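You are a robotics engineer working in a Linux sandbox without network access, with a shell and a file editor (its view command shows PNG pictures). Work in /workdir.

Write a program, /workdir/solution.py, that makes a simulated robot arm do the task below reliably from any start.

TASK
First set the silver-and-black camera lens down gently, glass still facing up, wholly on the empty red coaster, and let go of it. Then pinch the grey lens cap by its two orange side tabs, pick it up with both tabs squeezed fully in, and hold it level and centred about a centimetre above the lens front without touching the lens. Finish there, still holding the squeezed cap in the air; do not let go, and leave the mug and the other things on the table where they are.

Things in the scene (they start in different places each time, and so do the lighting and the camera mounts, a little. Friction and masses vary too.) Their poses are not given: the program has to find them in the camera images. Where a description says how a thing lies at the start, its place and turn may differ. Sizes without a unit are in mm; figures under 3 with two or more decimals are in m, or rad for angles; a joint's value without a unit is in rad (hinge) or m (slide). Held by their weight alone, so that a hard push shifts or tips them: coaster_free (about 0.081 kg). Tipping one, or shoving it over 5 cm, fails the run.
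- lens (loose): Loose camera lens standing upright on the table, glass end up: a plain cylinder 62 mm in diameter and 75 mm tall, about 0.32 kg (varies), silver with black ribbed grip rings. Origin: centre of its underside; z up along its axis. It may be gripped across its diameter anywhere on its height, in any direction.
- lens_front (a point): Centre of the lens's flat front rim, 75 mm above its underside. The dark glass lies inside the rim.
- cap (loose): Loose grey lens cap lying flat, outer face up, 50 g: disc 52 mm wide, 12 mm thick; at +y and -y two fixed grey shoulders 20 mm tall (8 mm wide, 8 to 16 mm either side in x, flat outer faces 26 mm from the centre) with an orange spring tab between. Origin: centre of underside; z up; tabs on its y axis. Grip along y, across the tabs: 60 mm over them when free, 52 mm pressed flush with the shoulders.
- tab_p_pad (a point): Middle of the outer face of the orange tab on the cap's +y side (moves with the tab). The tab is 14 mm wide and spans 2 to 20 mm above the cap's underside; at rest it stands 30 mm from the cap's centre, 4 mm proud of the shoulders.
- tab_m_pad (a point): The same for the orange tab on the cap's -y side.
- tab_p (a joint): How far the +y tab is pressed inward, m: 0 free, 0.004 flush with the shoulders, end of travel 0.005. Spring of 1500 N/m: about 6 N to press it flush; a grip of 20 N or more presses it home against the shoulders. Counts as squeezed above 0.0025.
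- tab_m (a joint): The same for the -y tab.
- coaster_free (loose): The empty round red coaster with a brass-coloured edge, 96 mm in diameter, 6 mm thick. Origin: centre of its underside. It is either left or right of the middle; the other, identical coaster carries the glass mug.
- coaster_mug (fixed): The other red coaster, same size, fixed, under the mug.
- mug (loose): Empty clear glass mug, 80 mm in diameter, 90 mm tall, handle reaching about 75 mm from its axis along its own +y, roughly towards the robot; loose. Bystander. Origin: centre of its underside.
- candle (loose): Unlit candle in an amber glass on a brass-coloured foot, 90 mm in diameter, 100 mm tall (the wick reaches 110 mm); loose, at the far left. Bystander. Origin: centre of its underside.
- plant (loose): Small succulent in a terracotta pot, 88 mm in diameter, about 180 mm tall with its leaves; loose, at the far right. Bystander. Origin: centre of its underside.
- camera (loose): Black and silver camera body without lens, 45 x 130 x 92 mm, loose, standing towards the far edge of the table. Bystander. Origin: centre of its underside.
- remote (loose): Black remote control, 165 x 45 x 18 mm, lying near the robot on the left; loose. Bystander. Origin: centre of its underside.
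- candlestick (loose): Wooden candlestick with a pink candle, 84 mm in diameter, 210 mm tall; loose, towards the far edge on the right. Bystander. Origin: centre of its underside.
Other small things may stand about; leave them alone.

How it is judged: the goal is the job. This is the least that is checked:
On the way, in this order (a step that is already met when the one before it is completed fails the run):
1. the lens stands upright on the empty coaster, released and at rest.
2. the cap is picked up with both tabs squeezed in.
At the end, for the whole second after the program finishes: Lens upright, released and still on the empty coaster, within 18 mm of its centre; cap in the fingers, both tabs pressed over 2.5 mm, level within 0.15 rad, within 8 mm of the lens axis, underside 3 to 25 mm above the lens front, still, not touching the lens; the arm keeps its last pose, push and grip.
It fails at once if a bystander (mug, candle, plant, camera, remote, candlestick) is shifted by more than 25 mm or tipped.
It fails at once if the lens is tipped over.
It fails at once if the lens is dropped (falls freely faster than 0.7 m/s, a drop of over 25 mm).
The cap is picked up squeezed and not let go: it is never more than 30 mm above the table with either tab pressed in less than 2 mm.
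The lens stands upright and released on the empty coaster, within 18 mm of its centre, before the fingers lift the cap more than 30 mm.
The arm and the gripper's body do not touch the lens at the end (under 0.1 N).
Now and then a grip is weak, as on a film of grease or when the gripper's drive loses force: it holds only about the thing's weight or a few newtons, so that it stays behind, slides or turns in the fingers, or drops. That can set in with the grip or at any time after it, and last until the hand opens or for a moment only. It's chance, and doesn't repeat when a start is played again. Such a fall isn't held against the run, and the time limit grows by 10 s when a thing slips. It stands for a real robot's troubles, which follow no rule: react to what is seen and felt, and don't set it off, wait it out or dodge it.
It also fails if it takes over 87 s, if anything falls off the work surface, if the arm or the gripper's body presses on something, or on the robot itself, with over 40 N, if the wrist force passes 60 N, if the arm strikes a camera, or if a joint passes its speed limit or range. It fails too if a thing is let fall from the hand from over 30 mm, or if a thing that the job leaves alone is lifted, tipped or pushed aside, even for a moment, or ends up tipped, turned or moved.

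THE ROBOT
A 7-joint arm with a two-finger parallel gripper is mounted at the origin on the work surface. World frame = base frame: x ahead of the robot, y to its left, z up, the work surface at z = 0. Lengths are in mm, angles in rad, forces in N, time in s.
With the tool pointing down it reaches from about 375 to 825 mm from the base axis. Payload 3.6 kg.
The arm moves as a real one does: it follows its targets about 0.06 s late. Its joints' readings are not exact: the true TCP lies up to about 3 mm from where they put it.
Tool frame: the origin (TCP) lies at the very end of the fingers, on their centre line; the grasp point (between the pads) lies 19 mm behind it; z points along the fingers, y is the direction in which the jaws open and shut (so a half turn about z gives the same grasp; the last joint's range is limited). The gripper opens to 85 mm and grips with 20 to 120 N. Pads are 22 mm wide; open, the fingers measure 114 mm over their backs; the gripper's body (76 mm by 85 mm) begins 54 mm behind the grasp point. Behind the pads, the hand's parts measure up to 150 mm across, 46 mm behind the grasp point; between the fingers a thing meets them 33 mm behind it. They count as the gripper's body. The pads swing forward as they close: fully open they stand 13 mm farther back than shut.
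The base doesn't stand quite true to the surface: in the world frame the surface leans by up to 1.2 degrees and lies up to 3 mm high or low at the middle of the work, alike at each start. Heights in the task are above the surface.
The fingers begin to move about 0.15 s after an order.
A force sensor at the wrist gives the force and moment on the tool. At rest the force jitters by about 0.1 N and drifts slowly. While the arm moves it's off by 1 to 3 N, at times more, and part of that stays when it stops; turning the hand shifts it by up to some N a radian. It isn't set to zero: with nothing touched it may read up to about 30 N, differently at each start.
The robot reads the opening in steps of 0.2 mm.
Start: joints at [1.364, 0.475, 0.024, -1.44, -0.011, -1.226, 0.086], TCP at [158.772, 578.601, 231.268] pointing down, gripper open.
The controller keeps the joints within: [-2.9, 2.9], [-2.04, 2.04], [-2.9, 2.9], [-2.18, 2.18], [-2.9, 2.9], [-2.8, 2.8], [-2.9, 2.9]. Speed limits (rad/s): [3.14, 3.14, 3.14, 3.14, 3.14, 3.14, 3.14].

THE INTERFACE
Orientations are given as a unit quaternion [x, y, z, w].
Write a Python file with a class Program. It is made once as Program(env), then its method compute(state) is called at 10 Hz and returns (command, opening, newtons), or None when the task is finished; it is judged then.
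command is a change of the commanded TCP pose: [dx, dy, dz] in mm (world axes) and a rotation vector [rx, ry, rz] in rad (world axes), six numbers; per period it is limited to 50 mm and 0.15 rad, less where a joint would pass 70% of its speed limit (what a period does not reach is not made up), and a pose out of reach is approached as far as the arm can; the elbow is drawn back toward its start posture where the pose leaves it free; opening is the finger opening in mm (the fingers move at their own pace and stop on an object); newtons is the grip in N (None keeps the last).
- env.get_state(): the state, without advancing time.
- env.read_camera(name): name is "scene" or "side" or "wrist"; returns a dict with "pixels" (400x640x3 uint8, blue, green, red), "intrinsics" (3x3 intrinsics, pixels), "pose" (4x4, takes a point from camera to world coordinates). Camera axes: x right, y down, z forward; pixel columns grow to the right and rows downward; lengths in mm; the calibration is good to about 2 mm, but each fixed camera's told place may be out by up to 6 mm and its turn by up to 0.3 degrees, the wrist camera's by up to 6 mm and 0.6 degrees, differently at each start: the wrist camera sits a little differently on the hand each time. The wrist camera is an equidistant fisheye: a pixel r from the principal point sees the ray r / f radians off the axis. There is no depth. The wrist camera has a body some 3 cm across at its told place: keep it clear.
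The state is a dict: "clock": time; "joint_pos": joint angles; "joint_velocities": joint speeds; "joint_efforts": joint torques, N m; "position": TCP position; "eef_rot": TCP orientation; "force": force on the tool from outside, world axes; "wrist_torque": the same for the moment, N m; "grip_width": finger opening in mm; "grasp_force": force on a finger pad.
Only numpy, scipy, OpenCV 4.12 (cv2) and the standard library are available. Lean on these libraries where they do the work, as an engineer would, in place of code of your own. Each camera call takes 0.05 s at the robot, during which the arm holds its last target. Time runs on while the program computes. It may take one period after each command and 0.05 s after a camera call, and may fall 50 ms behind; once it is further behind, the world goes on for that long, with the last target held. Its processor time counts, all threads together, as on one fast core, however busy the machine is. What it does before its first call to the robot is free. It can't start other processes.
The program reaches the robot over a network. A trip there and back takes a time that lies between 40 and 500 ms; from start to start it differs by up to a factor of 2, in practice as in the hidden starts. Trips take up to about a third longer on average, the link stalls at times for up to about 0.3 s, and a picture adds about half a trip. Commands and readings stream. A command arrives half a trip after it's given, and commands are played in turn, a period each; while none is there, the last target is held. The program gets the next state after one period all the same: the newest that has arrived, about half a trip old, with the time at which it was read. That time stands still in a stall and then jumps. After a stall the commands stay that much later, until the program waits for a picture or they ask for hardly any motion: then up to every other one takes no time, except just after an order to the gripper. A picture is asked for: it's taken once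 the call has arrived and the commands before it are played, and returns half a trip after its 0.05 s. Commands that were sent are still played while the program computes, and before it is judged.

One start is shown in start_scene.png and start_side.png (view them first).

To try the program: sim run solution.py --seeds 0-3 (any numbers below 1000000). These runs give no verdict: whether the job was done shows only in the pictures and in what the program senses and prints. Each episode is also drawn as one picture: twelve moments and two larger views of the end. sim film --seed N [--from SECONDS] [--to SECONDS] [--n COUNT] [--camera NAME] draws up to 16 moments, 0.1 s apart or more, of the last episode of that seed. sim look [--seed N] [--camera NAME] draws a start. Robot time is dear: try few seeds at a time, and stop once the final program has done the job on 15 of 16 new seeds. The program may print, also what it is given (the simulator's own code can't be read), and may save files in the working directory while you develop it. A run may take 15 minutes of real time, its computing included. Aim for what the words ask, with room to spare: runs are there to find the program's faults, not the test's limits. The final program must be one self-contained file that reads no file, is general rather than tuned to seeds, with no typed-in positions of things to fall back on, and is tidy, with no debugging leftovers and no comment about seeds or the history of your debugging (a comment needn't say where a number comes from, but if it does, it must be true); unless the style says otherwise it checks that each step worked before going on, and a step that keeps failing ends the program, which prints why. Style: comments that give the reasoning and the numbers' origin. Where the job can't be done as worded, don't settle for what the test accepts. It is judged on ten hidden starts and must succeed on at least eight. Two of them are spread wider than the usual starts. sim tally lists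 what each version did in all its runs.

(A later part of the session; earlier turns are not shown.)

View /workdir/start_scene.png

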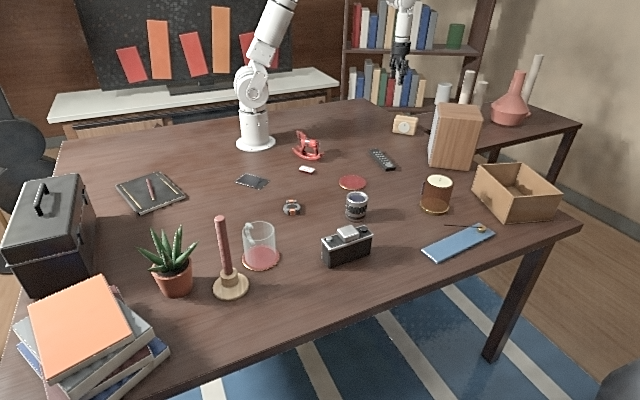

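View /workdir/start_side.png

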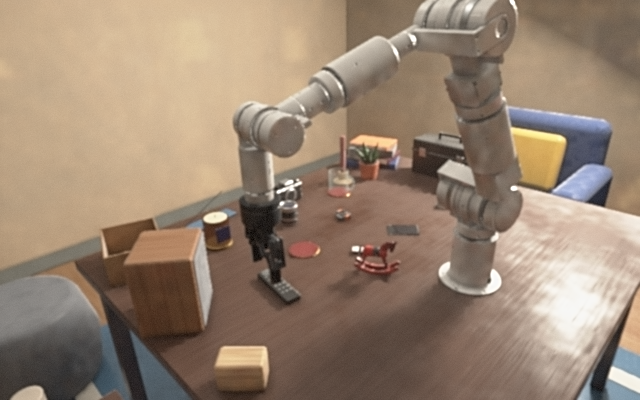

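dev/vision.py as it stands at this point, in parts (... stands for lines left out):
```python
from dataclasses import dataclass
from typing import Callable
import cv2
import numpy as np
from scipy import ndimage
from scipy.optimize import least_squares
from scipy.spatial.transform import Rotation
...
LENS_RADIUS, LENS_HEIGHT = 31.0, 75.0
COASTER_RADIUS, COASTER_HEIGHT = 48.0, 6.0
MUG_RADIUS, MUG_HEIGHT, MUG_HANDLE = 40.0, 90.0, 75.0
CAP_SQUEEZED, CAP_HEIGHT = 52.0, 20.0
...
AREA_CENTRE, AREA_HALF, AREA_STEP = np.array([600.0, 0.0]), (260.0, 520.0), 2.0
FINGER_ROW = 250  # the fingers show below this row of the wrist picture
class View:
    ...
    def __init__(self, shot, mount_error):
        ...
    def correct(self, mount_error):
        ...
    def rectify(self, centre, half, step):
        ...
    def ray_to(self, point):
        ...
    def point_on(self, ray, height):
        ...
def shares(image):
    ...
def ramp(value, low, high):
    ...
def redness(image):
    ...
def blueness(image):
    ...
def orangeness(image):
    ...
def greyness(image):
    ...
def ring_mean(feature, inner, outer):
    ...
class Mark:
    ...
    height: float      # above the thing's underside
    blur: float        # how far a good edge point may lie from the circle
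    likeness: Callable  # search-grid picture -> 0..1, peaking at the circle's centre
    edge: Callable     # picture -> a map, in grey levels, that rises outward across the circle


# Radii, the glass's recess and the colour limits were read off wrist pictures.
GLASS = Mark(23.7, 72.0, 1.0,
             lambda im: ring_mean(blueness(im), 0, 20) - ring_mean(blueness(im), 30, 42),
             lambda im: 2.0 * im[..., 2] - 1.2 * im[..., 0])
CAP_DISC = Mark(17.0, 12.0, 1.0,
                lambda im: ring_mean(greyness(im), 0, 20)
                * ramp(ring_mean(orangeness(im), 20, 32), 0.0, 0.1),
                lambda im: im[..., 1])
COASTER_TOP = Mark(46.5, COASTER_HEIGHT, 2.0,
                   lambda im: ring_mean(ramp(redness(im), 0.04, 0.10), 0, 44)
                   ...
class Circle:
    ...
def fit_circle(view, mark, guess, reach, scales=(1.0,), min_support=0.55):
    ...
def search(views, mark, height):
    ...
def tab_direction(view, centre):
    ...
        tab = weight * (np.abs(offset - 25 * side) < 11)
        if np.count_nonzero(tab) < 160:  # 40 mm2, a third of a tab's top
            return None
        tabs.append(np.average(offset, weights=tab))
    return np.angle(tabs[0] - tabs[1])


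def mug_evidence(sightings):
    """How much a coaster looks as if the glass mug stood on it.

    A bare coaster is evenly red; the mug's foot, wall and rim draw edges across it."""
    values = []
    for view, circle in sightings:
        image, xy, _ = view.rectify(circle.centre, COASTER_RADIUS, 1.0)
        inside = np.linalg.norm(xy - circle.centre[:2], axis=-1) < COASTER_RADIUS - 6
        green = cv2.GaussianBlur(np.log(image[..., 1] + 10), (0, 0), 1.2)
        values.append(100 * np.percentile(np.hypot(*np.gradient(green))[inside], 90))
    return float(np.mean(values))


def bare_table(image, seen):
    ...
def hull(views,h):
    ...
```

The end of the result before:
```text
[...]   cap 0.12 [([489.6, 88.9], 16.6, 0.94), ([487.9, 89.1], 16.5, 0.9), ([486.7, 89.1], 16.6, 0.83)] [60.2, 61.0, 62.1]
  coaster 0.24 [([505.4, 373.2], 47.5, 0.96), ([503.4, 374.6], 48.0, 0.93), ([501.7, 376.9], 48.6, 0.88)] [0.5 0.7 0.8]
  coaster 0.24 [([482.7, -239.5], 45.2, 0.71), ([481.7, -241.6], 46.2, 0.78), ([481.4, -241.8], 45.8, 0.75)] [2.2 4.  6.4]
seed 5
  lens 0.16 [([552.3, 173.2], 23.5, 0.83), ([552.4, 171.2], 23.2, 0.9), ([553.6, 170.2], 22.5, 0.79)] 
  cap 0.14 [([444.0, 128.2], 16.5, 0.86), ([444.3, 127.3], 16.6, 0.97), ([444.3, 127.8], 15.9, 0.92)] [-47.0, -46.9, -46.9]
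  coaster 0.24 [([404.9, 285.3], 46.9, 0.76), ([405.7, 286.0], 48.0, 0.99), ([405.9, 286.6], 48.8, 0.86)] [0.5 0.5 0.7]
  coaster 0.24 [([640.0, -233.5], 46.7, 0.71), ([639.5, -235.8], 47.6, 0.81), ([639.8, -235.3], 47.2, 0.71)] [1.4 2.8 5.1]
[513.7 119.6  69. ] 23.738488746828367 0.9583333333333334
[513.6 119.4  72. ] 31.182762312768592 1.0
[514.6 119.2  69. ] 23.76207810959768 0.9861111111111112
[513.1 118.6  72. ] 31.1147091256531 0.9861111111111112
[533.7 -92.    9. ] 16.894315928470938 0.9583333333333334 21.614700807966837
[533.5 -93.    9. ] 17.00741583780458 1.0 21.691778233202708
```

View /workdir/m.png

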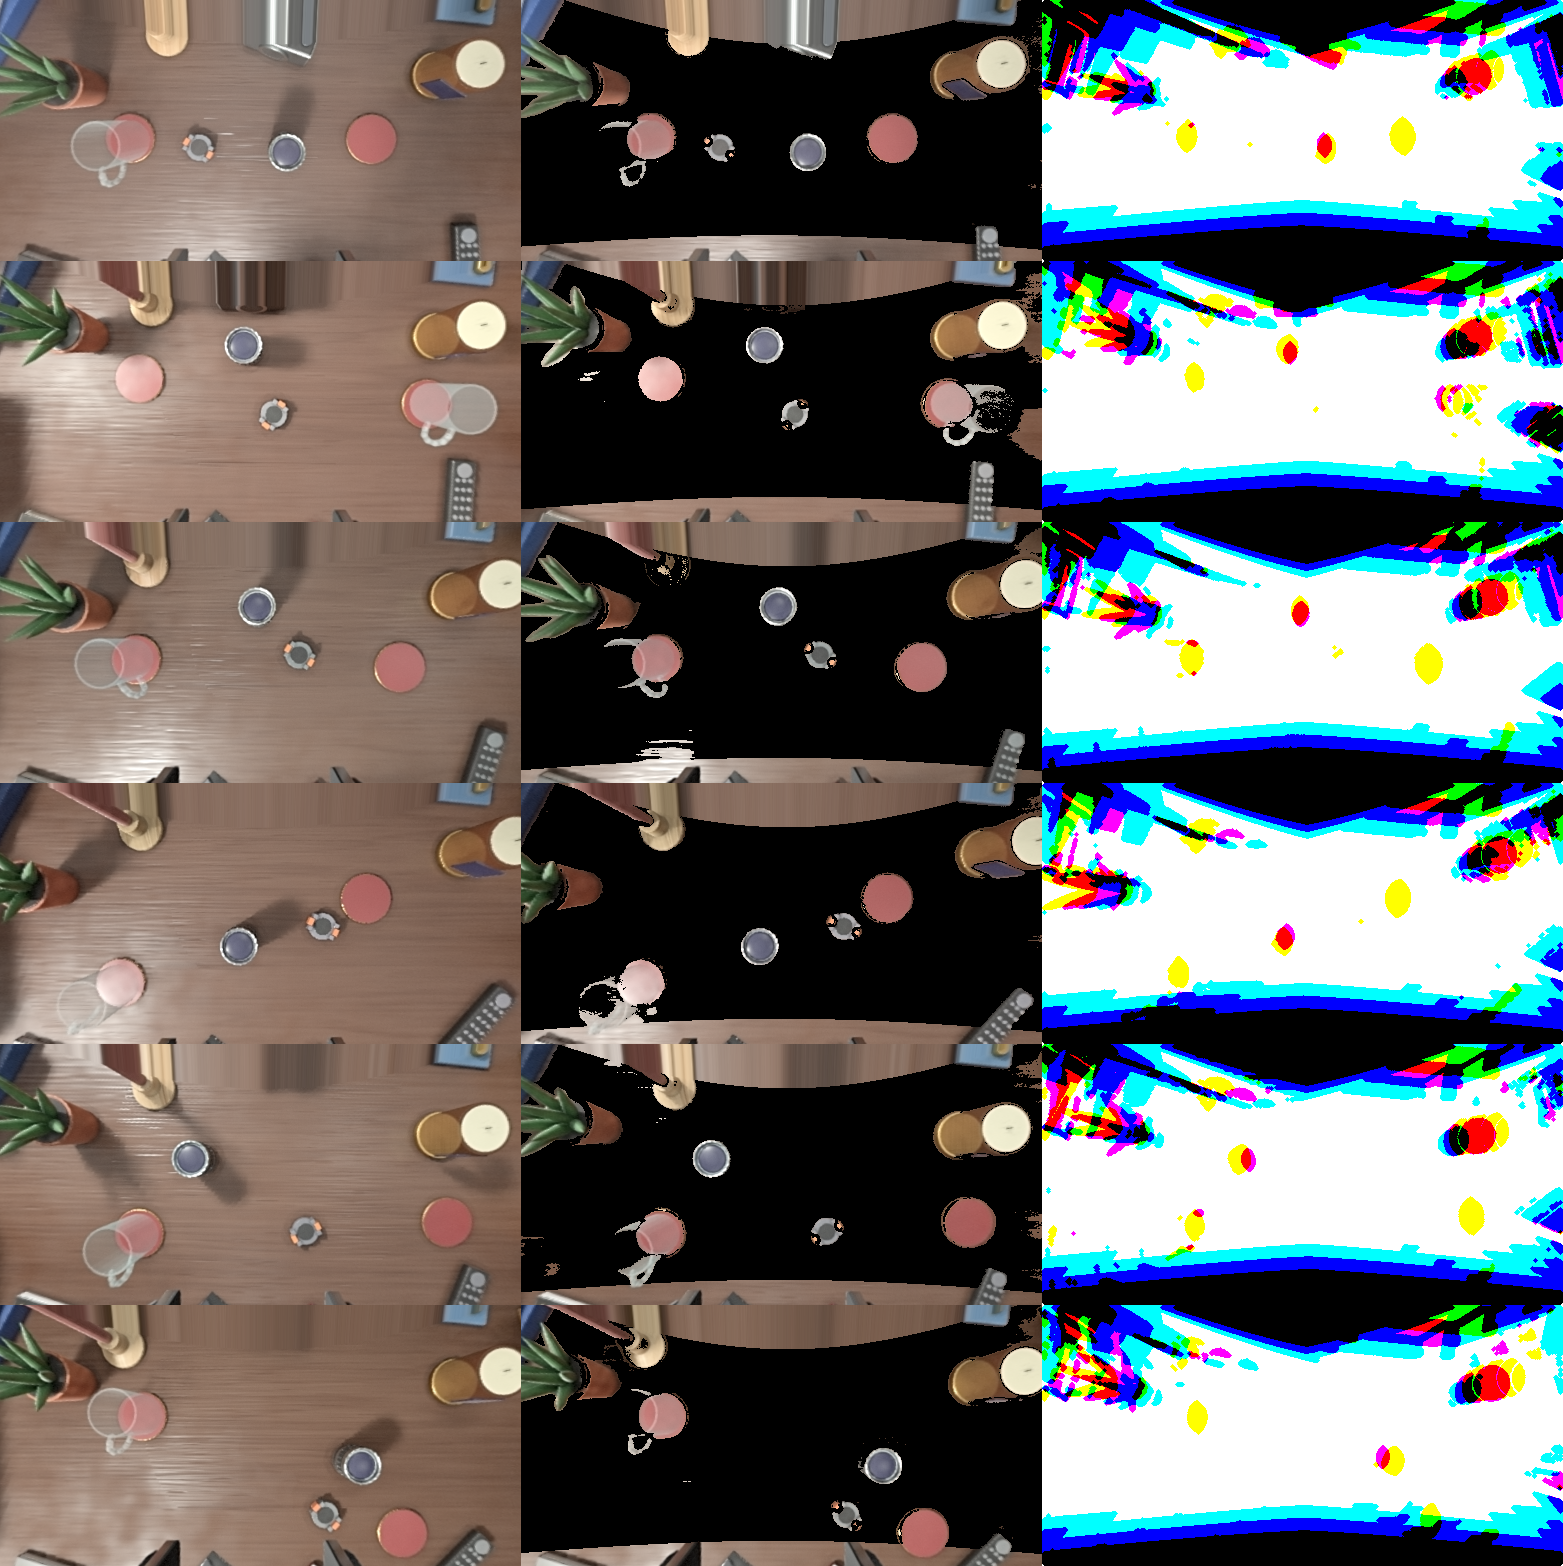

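```bash
cd /workdir; python3 - <<'E'
v=open('dev/vision.py').read()
v=v[:v.index('def hull(')].rstrip()+'\n'
v=v.replace("Mark(23.7, 72.0, 1.0,","Mark(23.8, 70.0, 1.0,")
head='''"""Stand the lens on the empty coaster, then hold its cap, squeezed, a centimetre above it.

Only the wrist camera is used: plant and candlestick can hide things from the fixed ones.
  1. Three pictures from above find lens, cap, coasters and whatever stands in the hand's
     way. Seeing the same things with the hand at different turns also gives the camera's
     true mount and the table's lean.
  2. The lens is carried low, set down by touch, released and looked at again.
  3. The fingertips feel for the table beside the cap, pinch the tabs and carry the cap over
     the lens; the last aim comes from one picture that shows both.
Every grip is watched (finger opening, and the thing's place in the picture). What slips is
put down, found again and gripped anew.

Units: mm, rad, N, s. "Yaw" is the heading of the tool's x axis, where the camera sits.
"""
'''
body='''

# =================================== Model of the table ===================================

class Thing:
    """One resting place of a thing, and the rays along which its mark was seen there."""

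    def __init__(self, mark, sightings, stands_at=0.0):
        self.mark, self.stands_at = mark, stands_at  # its underside's height above the table
        self.xy = np.mean([circle.centre[:2] for _, circle in sightings], axis=0)
        self.rays = [(view, view.ray_to(circle.centre)) for view, circle in sightings]


class Scene:
    """Joint estimate of the camera's mount, the table's plane and where the things are."""

    # Prior spreads, about half the limits in the task description.
    MOUNT_SPREAD = np.array([3.0, 3.0, 3.0, 0.006, 0.006, 0.006])
    PLANE_SPREAD = np.array([0.012, 0.012, 2.5])

    def __init__(self):
        self.mount_error = np.zeros(6)
        self.plane = np.zeros(3)  # slopes in x and y, height at AREA_CENTRE
        self.things = []
        self.touches = []  # points at which the fingertips met the table

    def add(self, mark, sightings, stands_at=0.0):
        self.things.append(Thing(mark, sightings, stands_at))
        return self.things[-1]

    def table(self, xy):
        return (xy[..., :2] - AREA_CENTRE) @ self.plane[:2] + self.plane[2]

    def underside(self, thing):
        return np.r_[thing.xy, self.table(thing.xy) + thing.stands_at]

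    def mark_centre(self, thing):
        return self.underside(thing) + [0, 0, thing.mark.height]

    def adjust(self):
        """Bundle adjustment: every ray should pass through its mark's centre."""
        rows = [(i, thing, view, ray) for i, thing in enumerate(self.things)
                for view, ray in thing.rays]
        index = np.array([i for i, *_ in rows])
        above = np.array([thing.stands_at + thing.mark.height for _, thing, *_ in rows])
        told = np.array([view.told for *_, view, _ in rows])
        rays = np.array([ray for *_, ray in rows])
        # A ray misses by the arm's own error plus about half a pixel at its range.
        spread = np.array([thing.mark.blur * (0.3 + 0.002 * np.linalg.norm(
            self.mark_centre(thing) - view.origin)) for _, thing, view, _ in rows])
        touches = np.reshape(self.touches, (-1, 3))

        def misses(x):
            self.mount_error, self.plane = x[:6], x[6:9]
            xy = x[9:].reshape(-1, 2)[index]
            origins = told[:, :3, 3] + told[:, :3, :3] @ x[:3]
            directions = np.einsum("nij,nj->ni", told[:, :3, :3],
                                   Rotation.from_rotvec(x[3:6]).apply(rays))
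            miss = np.cross(directions, np.c_[xy, self.table(xy) + above] - origins)
            return np.r_[(miss / spread[:, None]).ravel(), x[:6] / self.MOUNT_SPREAD,
                         x[6:9] / self.PLANE_SPREAD, (self.table(touches) - touches[:, 2]) / 0.3]

        start = np.concatenate([self.mount_error, self.plane] + [t.xy for t in self.things])
        x = least_squares(misses, start, loss="soft_l1", f_scale=2.0, x_scale="jac", ftol=1e-5).x
        self.mount_error, self.plane = x[:6], x[6:9]
        for thing, xy in zip(self.things, x[9:].reshape(-1, 2)):
            thing.xy = xy
            for view, _ in thing.rays:
                view.correct(self.mount_error)

    def seen_close(self, thing):
        """Underside as the latest picture has it. The arm's error changes from place to
        place, so a picture taken right there is the best one to aim by."""
        view, ray = thing.rays[-1]
        return view.point_on(ray, self.mark_centre(thing)[2]) - [0, 0, thing.mark.height]


class Room:
    """Free space above the table: a point is free if some picture shows bare wood behind it."""

    LEVELS = np.arange(40.0, 220.0, 30.0)  # up to the candlestick's 210 mm
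    STEP = 4.0
    # The hand as upright cylinders: tool x, tool y, radius, height of the bottom above the TCP.
    HAND = np.array([[0, 0, 31, -45],                    # a carried lens
                     [0, 45, 15, 5], [0, -45, 15, 5],    # open fingers
                     [0, 55, 22, 55], [0, -55, 22, 55],  # their linkage, 150 mm across
                     [0, 0, 50, 70],                     # gripper body
                     [81, -4, 22, 120]], float)          # camera, with its mount's error

    def __init__(self, views, own_places, mug_xy):
        """own_places: where lens, cap and empty coaster are; they do not count as obstacles."""
        self.distance, taken = [], False
        for level in self.LEVELS[::-1]:
            free, seen = False, False
            for view in views:
                image, xy, mask = view.rectify(np.r_[AREA_CENTRE, level], AREA_HALF, self.STEP)
                # Eroded, lest views that disagree a little carve away thin things.
                free = free | ndimage.binary_erosion(bare_table(image, mask), border_value=1)
                seen = seen | ndimage.binary_erosion(mask, border_value=1)
            solid = ndimage.binary_opening(seen & ~free)
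            for place in own_places:
                solid &= np.linalg.norm(xy - place, axis=-1) > 55
            if mug_xy is not None and level < MUG_HEIGHT + 15:  # glass is too clear to show up
                handle = mug_xy * (1 - 0.6 * MUG_HANDLE / np.linalg.norm(mug_xy))
                solid |= np.linalg.norm(xy - mug_xy, axis=-1) < MUG_RADIUS + 4
                solid |= np.linalg.norm(xy - handle, axis=-1) < 35
            taken = taken | solid  # the hand comes from above, so overhangs count below too
            taken[0, 0] = True     # gives the distances something to refer to
            self.distance.insert(0, ndimage.distance_transform_edt(~taken) * self.STEP)
        self.corner = xy[0, 0]

    def gap(self, points, yaw):
        """Least sideways gap between the hand and an obstacle with the TCP at the points."""
        points, gaps = np.reshape(points, (-1, 3)), [np.inf]
        for x, y, radius, bottom in self.HAND:
            cells = (points[:, :2] + turned(yaw, x, y)[:2] - self.corner) / self.STEP
            levels = np.maximum(np.digitize(points[:, 2] + bottom, np.r_[self.LEVELS, 225]) - 1, 0)
            gaps += [ndimage.map_coordinates(self.distance[level], cell[:, None], order=0,
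                                             mode="nearest")[0] - radius
                     for cell, level in zip(cells, levels) if level < len(self.LEVELS)]
        return min(gaps)


# ======================================== Moving ========================================

PERIOD = 0.1
GRIP_FORCE = 40.0  # twice what presses the tabs home; holds the 3 N lens many times over
OPEN = 85.0


def turned(yaw, x, y):
    """The level world vector that is (x, y) along the axes of a tool pointing down."""
    return np.array([x * np.cos(yaw) + y * np.sin(yaw), x * np.sin(yaw) - y * np.cos(yaw), 0.0])


def pointing_down(yaw):
    return Rotation.from_euler("xz", [np.pi, yaw])


def wrist_allows(yaw, point):
    """The last joint stands at about (bearing from the base - yaw); its range is 2.9 rad."""
    return abs(np.arctan2(point[1], point[0]) - yaw) < 2.5


def setback(opening):
    """How far the fingertips stand behind the TCP. They swing on a parallel linkage; this
    arc, of 57.5 mm radius, gives the stated 13 mm when fully open."""
    return 57.2 - np.sqrt(57.5 ** 2 - (opening / 2 - 5.7) ** 2)


class Arm:
    """Motions, as generators that yield one command per period."""

    def __init__(self, state):
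        self.state = state
        self.goal = self.position
        x_axis = Rotation.from_quat(state["eef_rot"]).apply([1, 0, 0])
        self.yaw = np.arctan2(x_axis[1], x_axis[0])
        self.opening = OPEN

    @property
    def position(self):
        return np.array(self.state["position"], float)

    @property
    def width(self):
        return self.state["grip_width"]

    def command(self, shift=(0, 0, 0), turn=(0, 0, 0)):
        return np.r_[shift, turn], self.opening, GRIP_FORCE

    def turn_error(self):
        actual = Rotation.from_quat(self.state["eef_rot"])
        return (pointing_down(self.yaw) * actual.inv()).as_rotvec()

    def move(self, goal, yaw=None, speed=400.0, stop_if=None):
        """Straight move with smooth ends. Returns False if stop_if cut it short."""
        shift, turn = goal - self.goal, 0.0 if yaw is None else yaw - self.yaw
        length = np.linalg.norm(shift)
        # A smoothstep peaks at 1.5 times its mean speed and at 6 L / T^2 acceleration;
        # 1.4 rad/s keeps within the 0.15 rad allowed per period.
        duration = max(1.5 * length / speed, 1.5 * abs(turn) / 1.4, np.sqrt(6 * length / 1000), 0.2)
        u = np.linspace(0, 1, int(np.ceil(duration / PERIOD)) + 1)
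        for share in np.diff(u * u * (3 - 2 * u)):
            if stop_if and stop_if():
                return False
            self.goal, self.yaw = self.goal + share * shift, self.yaw + share * turn
            yield self.command(share * shift, (0, 0, share * turn))
        return True

    def move_to_height(self, z, speed=400.0, stop_if=None):
        return (yield from self.move(np.r_[self.goal[:2], z], speed=speed, stop_if=stop_if))

    def settle(self):
        """Waits until the late readings show the arm at rest at its goal, 2.5 s at most."""
        for waited in range(25):
            clock = self.state["clock"]
            yield self.command()
            if (waited >= 3 and self.state["clock"] > clock  # a stalled link proves nothing
                    and np.abs(self.state["joint_velocities"]).max() < 0.015
                    and np.linalg.norm(self.goal - self.position) < 5
                    and np.linalg.norm(self.turn_error()) < 0.03):
                return

    def trim(self):
        """Commands are increments, so what the arm at rest is short of must be sent anew."""
        yield from self.settle()
        shift, turn = self.goal - self.position, self.turn_error()
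        steps = int(max(np.linalg.norm(shift) / 5, np.linalg.norm(turn) / 0.05)) + 1
        for _ in range(steps):
            yield self.command(shift / steps, turn / steps)

    def set_fingers(self, opening, expected=None):
        """Moves the fingers and waits until they stand; expected is the width of a thing
        between them. Returns whether they came to that width."""
        self.opening, start = opening, self.width
        expected = opening if expected is None else expected
        for _ in range(25):
            clock, width = self.state["clock"], self.width
            yield self.command()
            under_way = abs(self.width - start) > 2 or abs(start - expected) <= 2
            if under_way and self.state["clock"] > clock and abs(self.width - width) < 0.3:
                break
        return abs(self.width - expected) < 2.5

    def lower_to_contact(self, floor):
        """Creeps down until something bears, at most to floor. Returns whether it did.

        Readings come up to half a second late and contact is stiff (measured: 10 N/mm), so
        the target never leads the reading by more than 1.3 mm. That bounds the force at
        about 13 N however the link stalls."""
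        yield from self.settle()
        start, sent, bearing = self.position[2], 0.0, 0
        forces = [self.state["force"][2]]
        while bearing < 2 and start - sent > floor and len(forces) < 200:
            step = np.clip(1.3 - (sent - (start - self.position[2])), 0.0, 0.5)
            sent += step
            yield self.command((0, 0, -step))
            forces.append(self.state["force"][2])
            bearing = bearing + 1 if forces[-1] - np.median(forces[:3]) > 2.5 else 0
        # Take back the lead, all but 0.2 mm, so that what is held just rests.
        lead = sent - (start - self.position[2]) - 0.2 if bearing else 0.0
        self.goal = np.r_[self.goal[:2], start - sent + lead]
        yield self.command((0, 0, lead))
        return bearing > 0


# ======================================== The job ========================================

# TCP x, y, z and yaw. Together these pictures cover the search area two or three times.
SURVEY = [(540, 230, 380, 1.0), (540, 0, 380, 0.0), (540, -230, 380, -1.0)]
TRAVEL_HEIGHT = 125.0  # the fingertips pass over lens (81), mug (96) and candle (110)
LENS_GRIP = 44.0       # TCP above its underside: 25 mm of pad on it, linkage above the mug
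LENS_LIFT = 38.0       # clears the 20 mm cap, and a lens that slips falls clear of the pads
TEST_LIFT = 10.0       # enough to see a grip fail, too little for a fall to do harm
CAP_OPENING = 72.0     # 6 mm to spare beside either tab
CAP_GRIP = 3.0         # fingertips above its underside: the pads cover the tabs (2 to 20 mm)
HOVER = 11.0           # "about a centimetre", erring away from the lens
ATTEMPTS = 4


class GiveUp(Exception):
    """A step has failed for good."""


class Program:
    def __init__(self, env):
        self.env = env
        self.arm = Arm(env.get_state())
        self.scene = Scene()
        self.lens = self.cap = self.coaster = self.room = None
        self.tab_heading = None
        self.steps = self.job()

    def compute(self, state):
        self.arm.state = state
        try:
            return next(self.steps, None)
        except GiveUp as reason:
            self.say(f"giving up: {reason}")
            return None

    def say(self, text):
        print(f"[{self.arm.state['clock']:5.1f} s] {text}")

    def job(self):
        yield from self.survey()
        yield from self.put_lens_on_coaster()
        yield from self.hold_cap_over_lens()

    # ---- Looking ----

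    def look(self):
        yield from self.arm.settle()
        view = View(self.env.read_camera("wrist"), self.scene.mount_error)
        self.arm.state = self.env.get_state()
        return view

    def survey(self):
        arm, scene = self.arm, self.scene
        yield from arm.move_to_height(arm.goal[2] + 60)  # up before passing unknown things
        views = []
        for shift in (0, -40):  # a second round, shifted, gets past glare and occlusion
            for x, y, z, yaw in SURVEY[::-1 if shift else 1]:
                yield from arm.move(np.array([x + shift, y, z]), yaw, speed=550)
                views.append((yield from self.look()))
            lenses = search(views, GLASS, GLASS.height)
            caps = [s for s in search(views, CAP_DISC, CAP_DISC.height) if tab_headings(s)]
            coasters = sorted(search(views, COASTER_TOP, COASTER_HEIGHT)[:2], key=mug_evidence)
            # In recorded surveys a bare coaster scored under 1, one with the mug over 2.
            bare = coasters and (mug_evidence(coasters[0]) < 1.5 or len(coasters) == 2
                                 and mug_evidence(coasters[1]) > 1.5 * mug_evidence(coasters[0]))
            missing = [name for name, found in
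                       (("lens", lenses), ("cap", caps), ("empty coaster", bare)) if not found]
            if not missing:
                break
        else:
            raise GiveUp("cannot find the " + " or the ".join(missing))
        self.lens = scene.add(GLASS, lenses[0])
        self.cap = scene.add(CAP_DISC, caps[0])
        self.coaster = scene.add(COASTER_TOP, coasters[0])
        self.tab_heading = tab_headings(caps[0])[0]
        mug_xy = Thing(COASTER_TOP, coasters[1]).xy if len(coasters) == 2 else None
        yield from arm.trim()
        scene.adjust()
        self.room = Room(views, [self.lens.xy, self.cap.xy, self.coaster.xy], mug_xy)
        self.say(f"lens at {self.lens.xy.round()}, cap at {self.cap.xy.round()}, "
                 f"empty coaster at {self.coaster.xy.round()}")

    def go_above(self, xy, yaw, height=TRAVEL_HEIGHT):
        """Goes up first if need be, so that the way across is never below travel height."""
        z = self.scene.table(xy) + height
        clear = min(z, self.scene.table(self.arm.goal) + TRAVEL_HEIGHT)
        if self.arm.goal[2] < clear - 3:
            yield from self.arm.move_to_height(clear)
        yield from self.arm.move(np.r_[xy, z], yaw)

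    def look_at(self, thing):
        """Adds a sighting of a thing that has not moved. Returns (view, circle) or None."""
        view = yield from self.look()
        circle = fit_circle(view, thing.mark, self.scene.mark_centre(thing), 8)
        if circle is None:
            return None
        thing.rays.append((view, view.ray_to(circle.centre)))
        self.scene.adjust()
        return view, circle

    def find_again(self, name, mark, levels):
        """Looks from higher up for a thing that has moved; it may stand at any of levels."""
        for xy, yaw in [(self.arm.goal[:2], self.arm.yaw)] + [(p[:2], p[3]) for p in SURVEY]:
            yield from self.go_above(np.array(xy, float), yaw, height=280)
            view = yield from self.look()
            for level in levels:
                height = self.scene.table(self.arm.goal) + level + mark.height
                for sightings in search([view], mark, height):
                    if mark is not CAP_DISC or tab_headings(sightings):
                        return sightings, level
        raise GiveUp(f"the {name} is no longer seen the right way up")

    def choose_yaw(self, options, points_for):
        """The yaw with most room (45 mm is plenty); a radian of turning is worth 4 mm.
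        points_for(yaw) gives the TCP's places."""
        def merit(yaw):
            return min(self.room.gap(points_for(yaw), yaw), 45) - 4 * abs(yaw - self.arm.yaw)
        return max((yaw for yaw in options
                    if all(wrist_allows(yaw, point) for point in points_for(yaw))), key=merit)

    def in_hand(self, mark, expected, scales=(1.0,)):
        """Finds the mark of a held thing about where expected, relative to the TCP.
        Returns the picture and the circle (or None), its centre relative to the TCP."""
        view = yield from self.look()
        tcp = self.arm.position
        circle = fit_circle(view, mark, tcp + expected, 8 if len(scales) == 1 else 20, scales, 0.45)
        if circle:
            circle.centre = circle.centre - tcp
        return view, circle

    # ---- The lens ----

    def place_for_lens(self):
        """The coaster's centre, or up to 10 of the spare 17 mm off it if the hand would
        otherwise brush the lens while it takes a cap that lies close by."""
        along = np.array([np.cos(self.tab_heading), np.sin(self.tab_heading)])
        away = self.coaster.xy - self.cap.xy
        away -= along * np.clip(away @ along, -50, 50)  # the hand: 20 mm about a 100 mm line
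        lacking = 8 - (np.linalg.norm(away) - 20 - LENS_RADIUS)
        return self.coaster.xy + away / np.linalg.norm(away) * np.clip(lacking, 0, 10)

    def put_lens_on_coaster(self):
        scene, place = self.scene, self.place_for_lens()
        for attempt in range(ATTEMPTS):
            grip = scene.underside(self.lens) + [0, 0, LENS_GRIP]
            end = np.r_[place, scene.table(place) + COASTER_HEIGHT + LENS_GRIP]
            way = np.linspace(grip, end, 8) + [0, 0, LENS_LIFT]
            yaw = self.choose_yaw(np.arange(-2.8, 2.9, 0.2), lambda _: [grip, end, *way[2:-2]])
            lift = LENS_LIFT if self.room.gap(way[2:-2], yaw) > 0 else TRAVEL_HEIGHT

            if attempt == 0:
                # A quarter turn on the spot shows the camera's offset from the tool's axis.
                across = min((yaw - 1.5, yaw + 1.5), key=lambda y: abs(y - self.arm.yaw)
                             if wrist_allows(y, grip) else np.inf)
                yield from self.go_above(self.lens.xy, across, TRAVEL_HEIGHT + 10)
                yield from self.look_at(self.lens)
            yield from self.go_above(self.lens.xy, yaw)
            if (yield from self.look_at(self.lens)):
                yield from self.carry_lens(place, lift)

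            yield from self.find_released_lens()
            off_centre = np.linalg.norm(scene.seen_close(self.lens)[:2] - self.coaster.xy)
            self.say(f"the lens stands {off_centre:.1f} mm from the coaster's centre")
            if off_centre < 14:  # wholly on it up to 17 mm
                return
        raise GiveUp("could not get the lens onto the coaster")

    def carry_lens(self, place, lift):
        """One try at moving the lens. However it goes, the hand ends open."""
        arm, scene = self.arm, self.scene
        start = scene.seen_close(self.lens)
        yield from arm.move(start + [0, 0, LENS_GRIP], speed=150)
        yield from arm.trim()
        gripped = yield from arm.set_fingers(0.0, expected=2 * LENS_RADIUS)
        _, first = yield from self.in_hand(GLASS, np.array([0, 0, GLASS.height - LENS_GRIP]))
        if not gripped or first is None:
            self.say(f"no good grip on the lens (opening {arm.width:.1f} mm)")
            yield from arm.set_fingers(OPEN)
            return

        def dropped():
            return arm.width < 2 * LENS_RADIUS - 6

        def slippage():
            """How far the lens has moved in the hand, or None; a lower one looks smaller."""
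            view, now = yield from self.in_hand(GLASS, first.centre, np.arange(0.8, 1.03, 0.05))
            if now is None:
                return None
            eye = view.origin - arm.position
            return eye + (now.centre - eye) * first.radius / now.radius - first.centre

        yield from arm.move_to_height(arm.goal[2] + TEST_LIFT, speed=60)
        slip = yield from slippage()
        target = start
        if slip is not None and np.linalg.norm(slip) < 4:
            target = np.r_[place, scene.table(place) + COASTER_HEIGHT]
            z = max(start[2], target[2] - COASTER_HEIGHT) + LENS_GRIP + lift
            above = np.r_[target[:2] - first.centre[:2], z]
            if ((yield from arm.move_to_height(z, speed=150, stop_if=dropped))
                    and (yield from arm.move(above, speed=220, stop_if=dropped))):
                slip = yield from slippage()
        else:
            self.say("the lens slips as it is lifted")

        if not dropped():
            # Go briskly to 5 mm short of contact. If it is not known how low the lens hangs,
            # assume the worst: at the pads' very ends.
            hang = np.array([0, 0, -25.0]) if slip is None else slip
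            contact = target[2] + LENS_GRIP
            near = np.r_[target[:2] - first.centre[:2] - hang[:2],
                         min(contact - min(hang[2], 0) + 5, arm.goal[2])]
            yield from arm.move(near, speed=80, stop_if=dropped)
        if dropped():
            self.say("the lens has slipped out of the hand")
        elif not (yield from arm.lower_to_contact(contact - 8)):
            self.say("no contact felt; the lens must have slid up between the fingers")
        yield from arm.set_fingers(OPEN)

    def find_released_lens(self):
        """Rises and finds the lens: under the hand or, failing that, anywhere."""
        scene = self.scene

        def level(xy):
            return COASTER_HEIGHT * (np.linalg.norm(xy - self.coaster.xy) < COASTER_RADIUS)

        for _ in range(2):
            xy = self.arm.goal[:2]
            yield from self.go_above(xy, self.arm.yaw)
            view = yield from self.look()
            circle = fit_circle(view, GLASS, np.r_[xy, scene.table(xy) + level(xy) + GLASS.height], 20)
            if circle:
                self.lens = scene.add(GLASS, [(view, circle)], level(circle.centre[:2]))
                return
            sightings, _ = yield from self.find_again("lens", GLASS, [0.0])
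            yield from self.go_above(sightings[0][1].centre[:2], self.arm.yaw)
        raise GiveUp("the lens cannot be made out from close by")

    # ---- The cap ----

    def hold_cap_over_lens(self):
        home = self.cap.xy  # a place known to be free, should it have to be put down
        for _ in range(ATTEMPTS):
            if (yield from self.pinch_cap()) and (yield from self.carry_cap(home)):
                return
            yield from self.arm.set_fingers(CAP_OPENING)
            # A cap that fell from over the lens may be lying on it.
            sightings, level = yield from self.find_again(
                "cap", CAP_DISC, [0.0, COASTER_HEIGHT + LENS_HEIGHT])
            self.cap = self.scene.add(CAP_DISC, sightings, level)
            self.tab_heading = tab_headings(sightings)[0]
        raise GiveUp("could not hold the cap squeezed above the lens")

    def pinch_cap(self):
        """Closes the fingers on the tabs. Returns whether both went fully in."""
        arm, scene = self.arm, self.scene
        base = scene.underside(self.cap)
        options = self.tab_heading + np.pi / 2 + np.pi * np.arange(-3, 3)  # jaws along the tabs
        yaw = self.choose_yaw(options, lambda _: [base])
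        yield from self.go_above(base[:2], yaw)
        arm.opening = CAP_OPENING
        yield from arm.move_to_height(base[2] + 45, speed=200)
        sighting = yield from self.look_at(self.cap)
        headings = tab_headings([sighting]) if sighting else None
        if not headings:
            self.say("the cap is not where it was seen")
            return False
        yaw += (headings[0] - yaw) % np.pi - np.pi / 2
        base = scene.seen_close(self.cap)
        yield from arm.move(np.r_[base[:2], base[2] + 32], yaw)

        tips_down = base[2] - setback(CAP_OPENING)  # TCP height with the open tips at its base
        yield from arm.move_to_height(tips_down + 7, speed=60)
        yield from arm.trim()
        if not scene.touches:
            # Pictures cannot tell a high table from a low camera; one touch does.
            if not (yield from arm.lower_to_contact(tips_down - 9)):
                self.say("the table was not felt beside the cap")
                return False
            scene.touches.append(arm.goal + [0, 0, setback(CAP_OPENING)])
            scene.adjust()
            base = scene.underside(self.cap)
        yield from arm.move_to_height(base[2] + CAP_GRIP - setback(CAP_SQUEEZED))
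        yield from arm.set_fingers(0.0, expected=CAP_SQUEEZED)
        if not self.squeezed():
            self.say(f"the tabs are not pressed in (opening {arm.width:.1f} mm)")
        return self.squeezed()

    def squeezed(self):
        """Up to 1.5 mm over flush, even one tab alone is still pressed in by 2.5 mm."""
        return CAP_SQUEEZED - 2.5 < self.arm.width < CAP_SQUEEZED + 1.5

    def carry_cap(self, home):
        """Brings the pinched cap over the lens. If the grip fails, the cap (if still there)
        is put down and False is returned."""
        arm, scene = self.arm, self.scene
        grip_height = CAP_GRIP - setback(CAP_SQUEEZED)  # of the TCP above the cap's underside
        _, first = yield from self.in_hand(CAP_DISC, np.array([0, 0, CAP_DISC.height - grip_height]))
        if first is None:
            self.say("the cap is not seen between the fingers")
            return False
        pick_yaw = arm.yaw

        def loose():
            return not self.squeezed()

        def check():
            """Returns the picture and the cap's offset from the TCP; None if it has slipped.
            The camera looks 30 degrees off the vertical, so a tilt of 0.08 rad about the
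            jaws' axis changes the disc's length by 5 %."""
            expected = Rotation.from_euler("z", arm.yaw - pick_yaw).apply(first.centre)
            view, now = yield from self.in_hand(CAP_DISC, expected)
            firm = (now and not loose() and np.linalg.norm(now.centre - expected) < 2.5
                    and elongation(now) < 1.05)
            return (view, np.r_[now.centre[:2], -grip_height]) if firm else None

        def bring_over_lens():
            yield from arm.move_to_height(arm.goal[2] + TEST_LIFT, speed=60)
            if not (yield from check()):
                return False
            # From 40 mm behind the lens's axis the camera sees its glass past the cap.
            front = scene.seen_close(self.lens) + [0, 0, LENS_HEIGHT]
            yaw = self.choose_yaw(arm.yaw + np.arange(-4, 4.1, 0.25), lambda y: [
                front + [0, 0, HOVER], front + [0, 0, 25] - turned(y, 40, 0)])
            behind = front + [0, 0, 25] - turned(yaw, 40, 0)
            if not ((yield from arm.move_to_height(behind[2], speed=200, stop_if=loose))
                    and (yield from arm.move(behind, yaw, speed=300, stop_if=loose))):
                return False
            held = yield from check()
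            if not held:
                return False
            view, offset = held
            glass = fit_circle(view, GLASS, scene.mark_centre(self.lens), 15)
            if glass:
                front[:2] = glass.centre[:2]
            else:
                self.say("the lens is hidden; aiming by the last look at it")
            yield from arm.move(front - offset + [0, 0, 22], speed=100, stop_if=loose)
            yield from arm.move(front - offset + [0, 0, HOVER], speed=40, stop_if=loose)
            yield from arm.trim()
            return bool((yield from check())) and np.linalg.norm(
                arm.position + offset - front - [0, 0, HOVER]) < 3

        if (yield from bring_over_lens()):
            self.say(f"done: the cap is held above the lens (opening {arm.width:.1f} mm)")
            return True
        self.say(f"the grip on the cap has failed (opening {arm.width:.1f} mm)")
        yield from self.put_cap_down(home, pick_yaw)
        return False

    def put_cap_down(self, home, yaw):
        arm, table = self.arm, self.scene.table(home)

        def gone():
            return arm.width < CAP_SQUEEZED - 8

        if gone():
            return
        if np.linalg.norm(arm.goal[:2] - home) > 10:
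            z = self.scene.underside(self.lens)[2] + LENS_HEIGHT + 25
            yield from arm.move_to_height(z, stop_if=gone)
            yield from arm.move(np.r_[home, z], yaw, speed=300, stop_if=gone)
        # A cap that has slid or turned may hang some 15 mm lower than it was gripped.
        yield from arm.move_to_height(min(table + 15, arm.goal[2]), speed=150, stop_if=gone)
        if not gone():
            yield from arm.lower_to_contact(table - 2)
'''
v=v.replace('''def mug_evidence(''','''def tab_headings(sightings):
    """The tabs' heading from each sighting that shows them, the nearest first."""
    nearest = sorted(sightings, key=lambda s: np.linalg.norm(s[1].centre - s[0].origin))
    headings = (tab_direction(view, circle.centre) for view, circle in nearest)
    return [heading for heading in headings if heading is not None]


def elongation(circle):
    """Long over short axis of the outline: above 1 if the mark is not level."""
    _, axes, _ = cv2.fitEllipse(np.float32(circle.outline - circle.outline.mean(0)))
    return max(axes) / min(axes)


def mug_evidence(''')
open('solution.py','w').write(head+v+body)
E
cat > dev/dbg_tail.py <<'E'


# ---------------- development logging ----------------
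import pickle, time as _t
np.set_printoptions(precision=2, suppress=True, linewidth=170)
_P = Program; _fit = fit_circle; _low = Arm.lower_to_contact; _adj = Scene.adjust
def _lower(self, floor):
    z0 = self.goal[2]; t = self.state['clock']
    r = yield from _low(self, floor)
    print(f'   contact {r} from {z0:.1f} at {self.goal[2]:.1f} floor {floor:.1f} took {self.state["clock"]-t:.1f}')
    return r
Arm.lower_to_contact = _lower
def _adjust(self):
    _adj(self); print('   mount', self.mount_error*[1,1,1,57.3,57.3,57.3], 'plane', self.plane*[57.3,57.3,1])
Scene.adjust = _adjust
class Program(_P):
    def __init__(s, env):
        s.views=[]; s.log=[]; super().__init__(env)
    def look(s):
        v = yield from super().look()
        s.views.append((dict(pixels=v.pixels,intrinsics=v.K,pose=v.told), s.arm.state, s.scene.mount_error.copy()))
        return v
    def look_at(s, thing):
        r = yield from super().look_at(thing)
        if r: print(f'   {s.arm.state["clock"]:.1f} close', s.scene.seen_close(thing), 'BA', thing.xy, f'r {r[1].radius:.2f} sup {r[1].support:.2f}')
        return r
    def in_hand(s, mark, expected, scales=(1.0,)):
        v, c = yield from super().in_hand(mark, expected, scales)
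        print(f'   {s.arm.state["clock"]:.1f} hand w {s.arm.width:.1f} f {s.arm.state["grasp_force"]:.0f}', c and (f'{turned(s.arm.yaw,1,0)@c.centre:.1f} {turned(s.arm.yaw,0,1)@c.centre:.1f} r {c.radius:.2f} sup {c.support:.2f} el {elongation(c):.3f}'), 'tcp', s.arm.position)
        return v, c
    def choose_yaw(s, o, p):
        y = super().choose_yaw(o, p); print(f'   yaw {y:.2f} gap {s.room.gap(p(y), y):.0f}'); return y
    def compute(s, st):
        r = super().compute(st); s.log.append((st, s.arm.goal.copy(), s.arm.opening))
        if r is None:
            s.views.append((s.env.read_camera('side'), st, None)); s.views.append((s.env.read_camera('scene'), st, None))
            pickle.dump((s.views, s.log, s.room.distance if s.room else None), open('/workdir/data/last.pkl','wb'))
        return r
E
cat > dev/go.sh <<'E'
#!/bin/bash
cd /workdir; cat solution.py dev/dbg_tail.py $EXTRA > dev/dbg.py
for s in "$@"; do rm -f data/last.pkl; sim run dev/dbg.py --seeds $s-$s | tee data/r$s.txt; mv data/last.pkl data/r$s.pkl; done
E
cat > dev/show.py <<'E'
import sys,pickle,cv2,numpy as np
V=pickle.load(open(f'data/r{sys.argv[1]}.pkl','rb'))[0]
I=[cv2.putText(v[0]['pixels'].copy(),f"{i} {v[1]['clock']:.1f}",(5,20),0,.6,(0,255,255),2) for i,v in enumerate(V)]
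if len(sys.argv)>2: I=[I[int(k)] for k in sys.argv[2:]]
while len(I)%3: I.append(I[0]*0)
cv2.imwrite('m.png',np.vstack([np.hstack(I[k:k+3]) for k in range(0,len(I),3)]))
E
chmod +x dev/go.sh; dev/go.sh 0; python3 dev/show.py 0
```

View /workdir/m.png

```text
seed 0: ran (70.94 s, 0.3 s of it while the program computed)
  peaks (forces smoothed over 0.04 s; joint_speed as a share of its limit): {'wrist_N': 8.36, 'joint_speed': 0.49}
  printed:
       mount [-0.58 -1.67 -0.53  0.2   0.02  0.03] plane [0.02 0.11 0.  ]
    [ 16.2 s] lens at [517. 121.], cap at [537. -89.], empty coaster at [ 511. -329.]
       yaw -1.60 gap -7
       mount [-1.24 -1.07 -0.12  0.22  0.13  0.08] plane [0.01 0.03 0.16]
       20.7 close [516.92 120.27   0.21] BA [516.84 120.46] r 23.55 sup 1.00
       mount [-1.96 -1.7  -0.56  0.22  0.17  0.06] plane [ 0.02  0.12 -0.01]
       25.4 close [517.39 121.28   0.22] BA [517.38 121.07] r 23.51 sup 0.99
       29.2 hand w 60.5 f 43 1.6 0.8 r 23.31 sup 0.94 el 1.017 tcp [518.28 121.38  45.59]
       30.1 hand w 60.5 f 44 1.9 1.0 r 23.27 sup 0.92 el 1.017 tcp [517.5  121.28  55.02]
       37.2 hand w 60.5 f 44 1.6 0.7 r 23.30 sup 0.96 el 1.019 tcp [ 512.18 -327.61  170.18]
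       contact True from 54.3 at 48.0 floor 41.3 took 2.9
    [ 44.6 s] the lens stands 0.8 mm from the coaster's centre
       yaw -1.19 gap -14
       mount [-2.2  -1.56 -0.62  0.24  0.22  0.1 ] plane [ 0.01  0.17 -0.08]
       49.3 close [537.34 -90.18  -0.37] BA [537.39 -90.04] r 16.74 sup 0.97
       contact True from -1.7 at -12.2 floor -17.7 took 5.4
       mount [-2.34 -2.48  0.82  0.24  0.22  0.07] plane [ 0.22  0.41 -2.97]
       58.0 hand w 50.9 f 42 -0.2 0.7 r 17.00 sup 0.89 el 1.014 tcp [537.86 -90.2   -3.44]
       59.0 hand w 50.9 f 42 -0.2 0.8 r 17.00 sup 0.89 el 1.009 tcp [537.41 -90.     6.12]
       yaw 0.82 gap 2
       64.9 hand w 50.9 f 42 0.1 0.5 r 17.02 sup 0.88 el 1.029 tcp [ 484.49 -357.14  100.82]
       69.0 hand w 50.9 f 42 0.2 0.3 r 17.04 sup 0.88 el 1.029 tcp [ 511.07 -328.02   85.88]
    [ 69.0 s] done: the cap is held above the lens (opening 50.9 mm)
seed 0 drawn, picture: /workdir/pics/film_9_0.png
1 run
```

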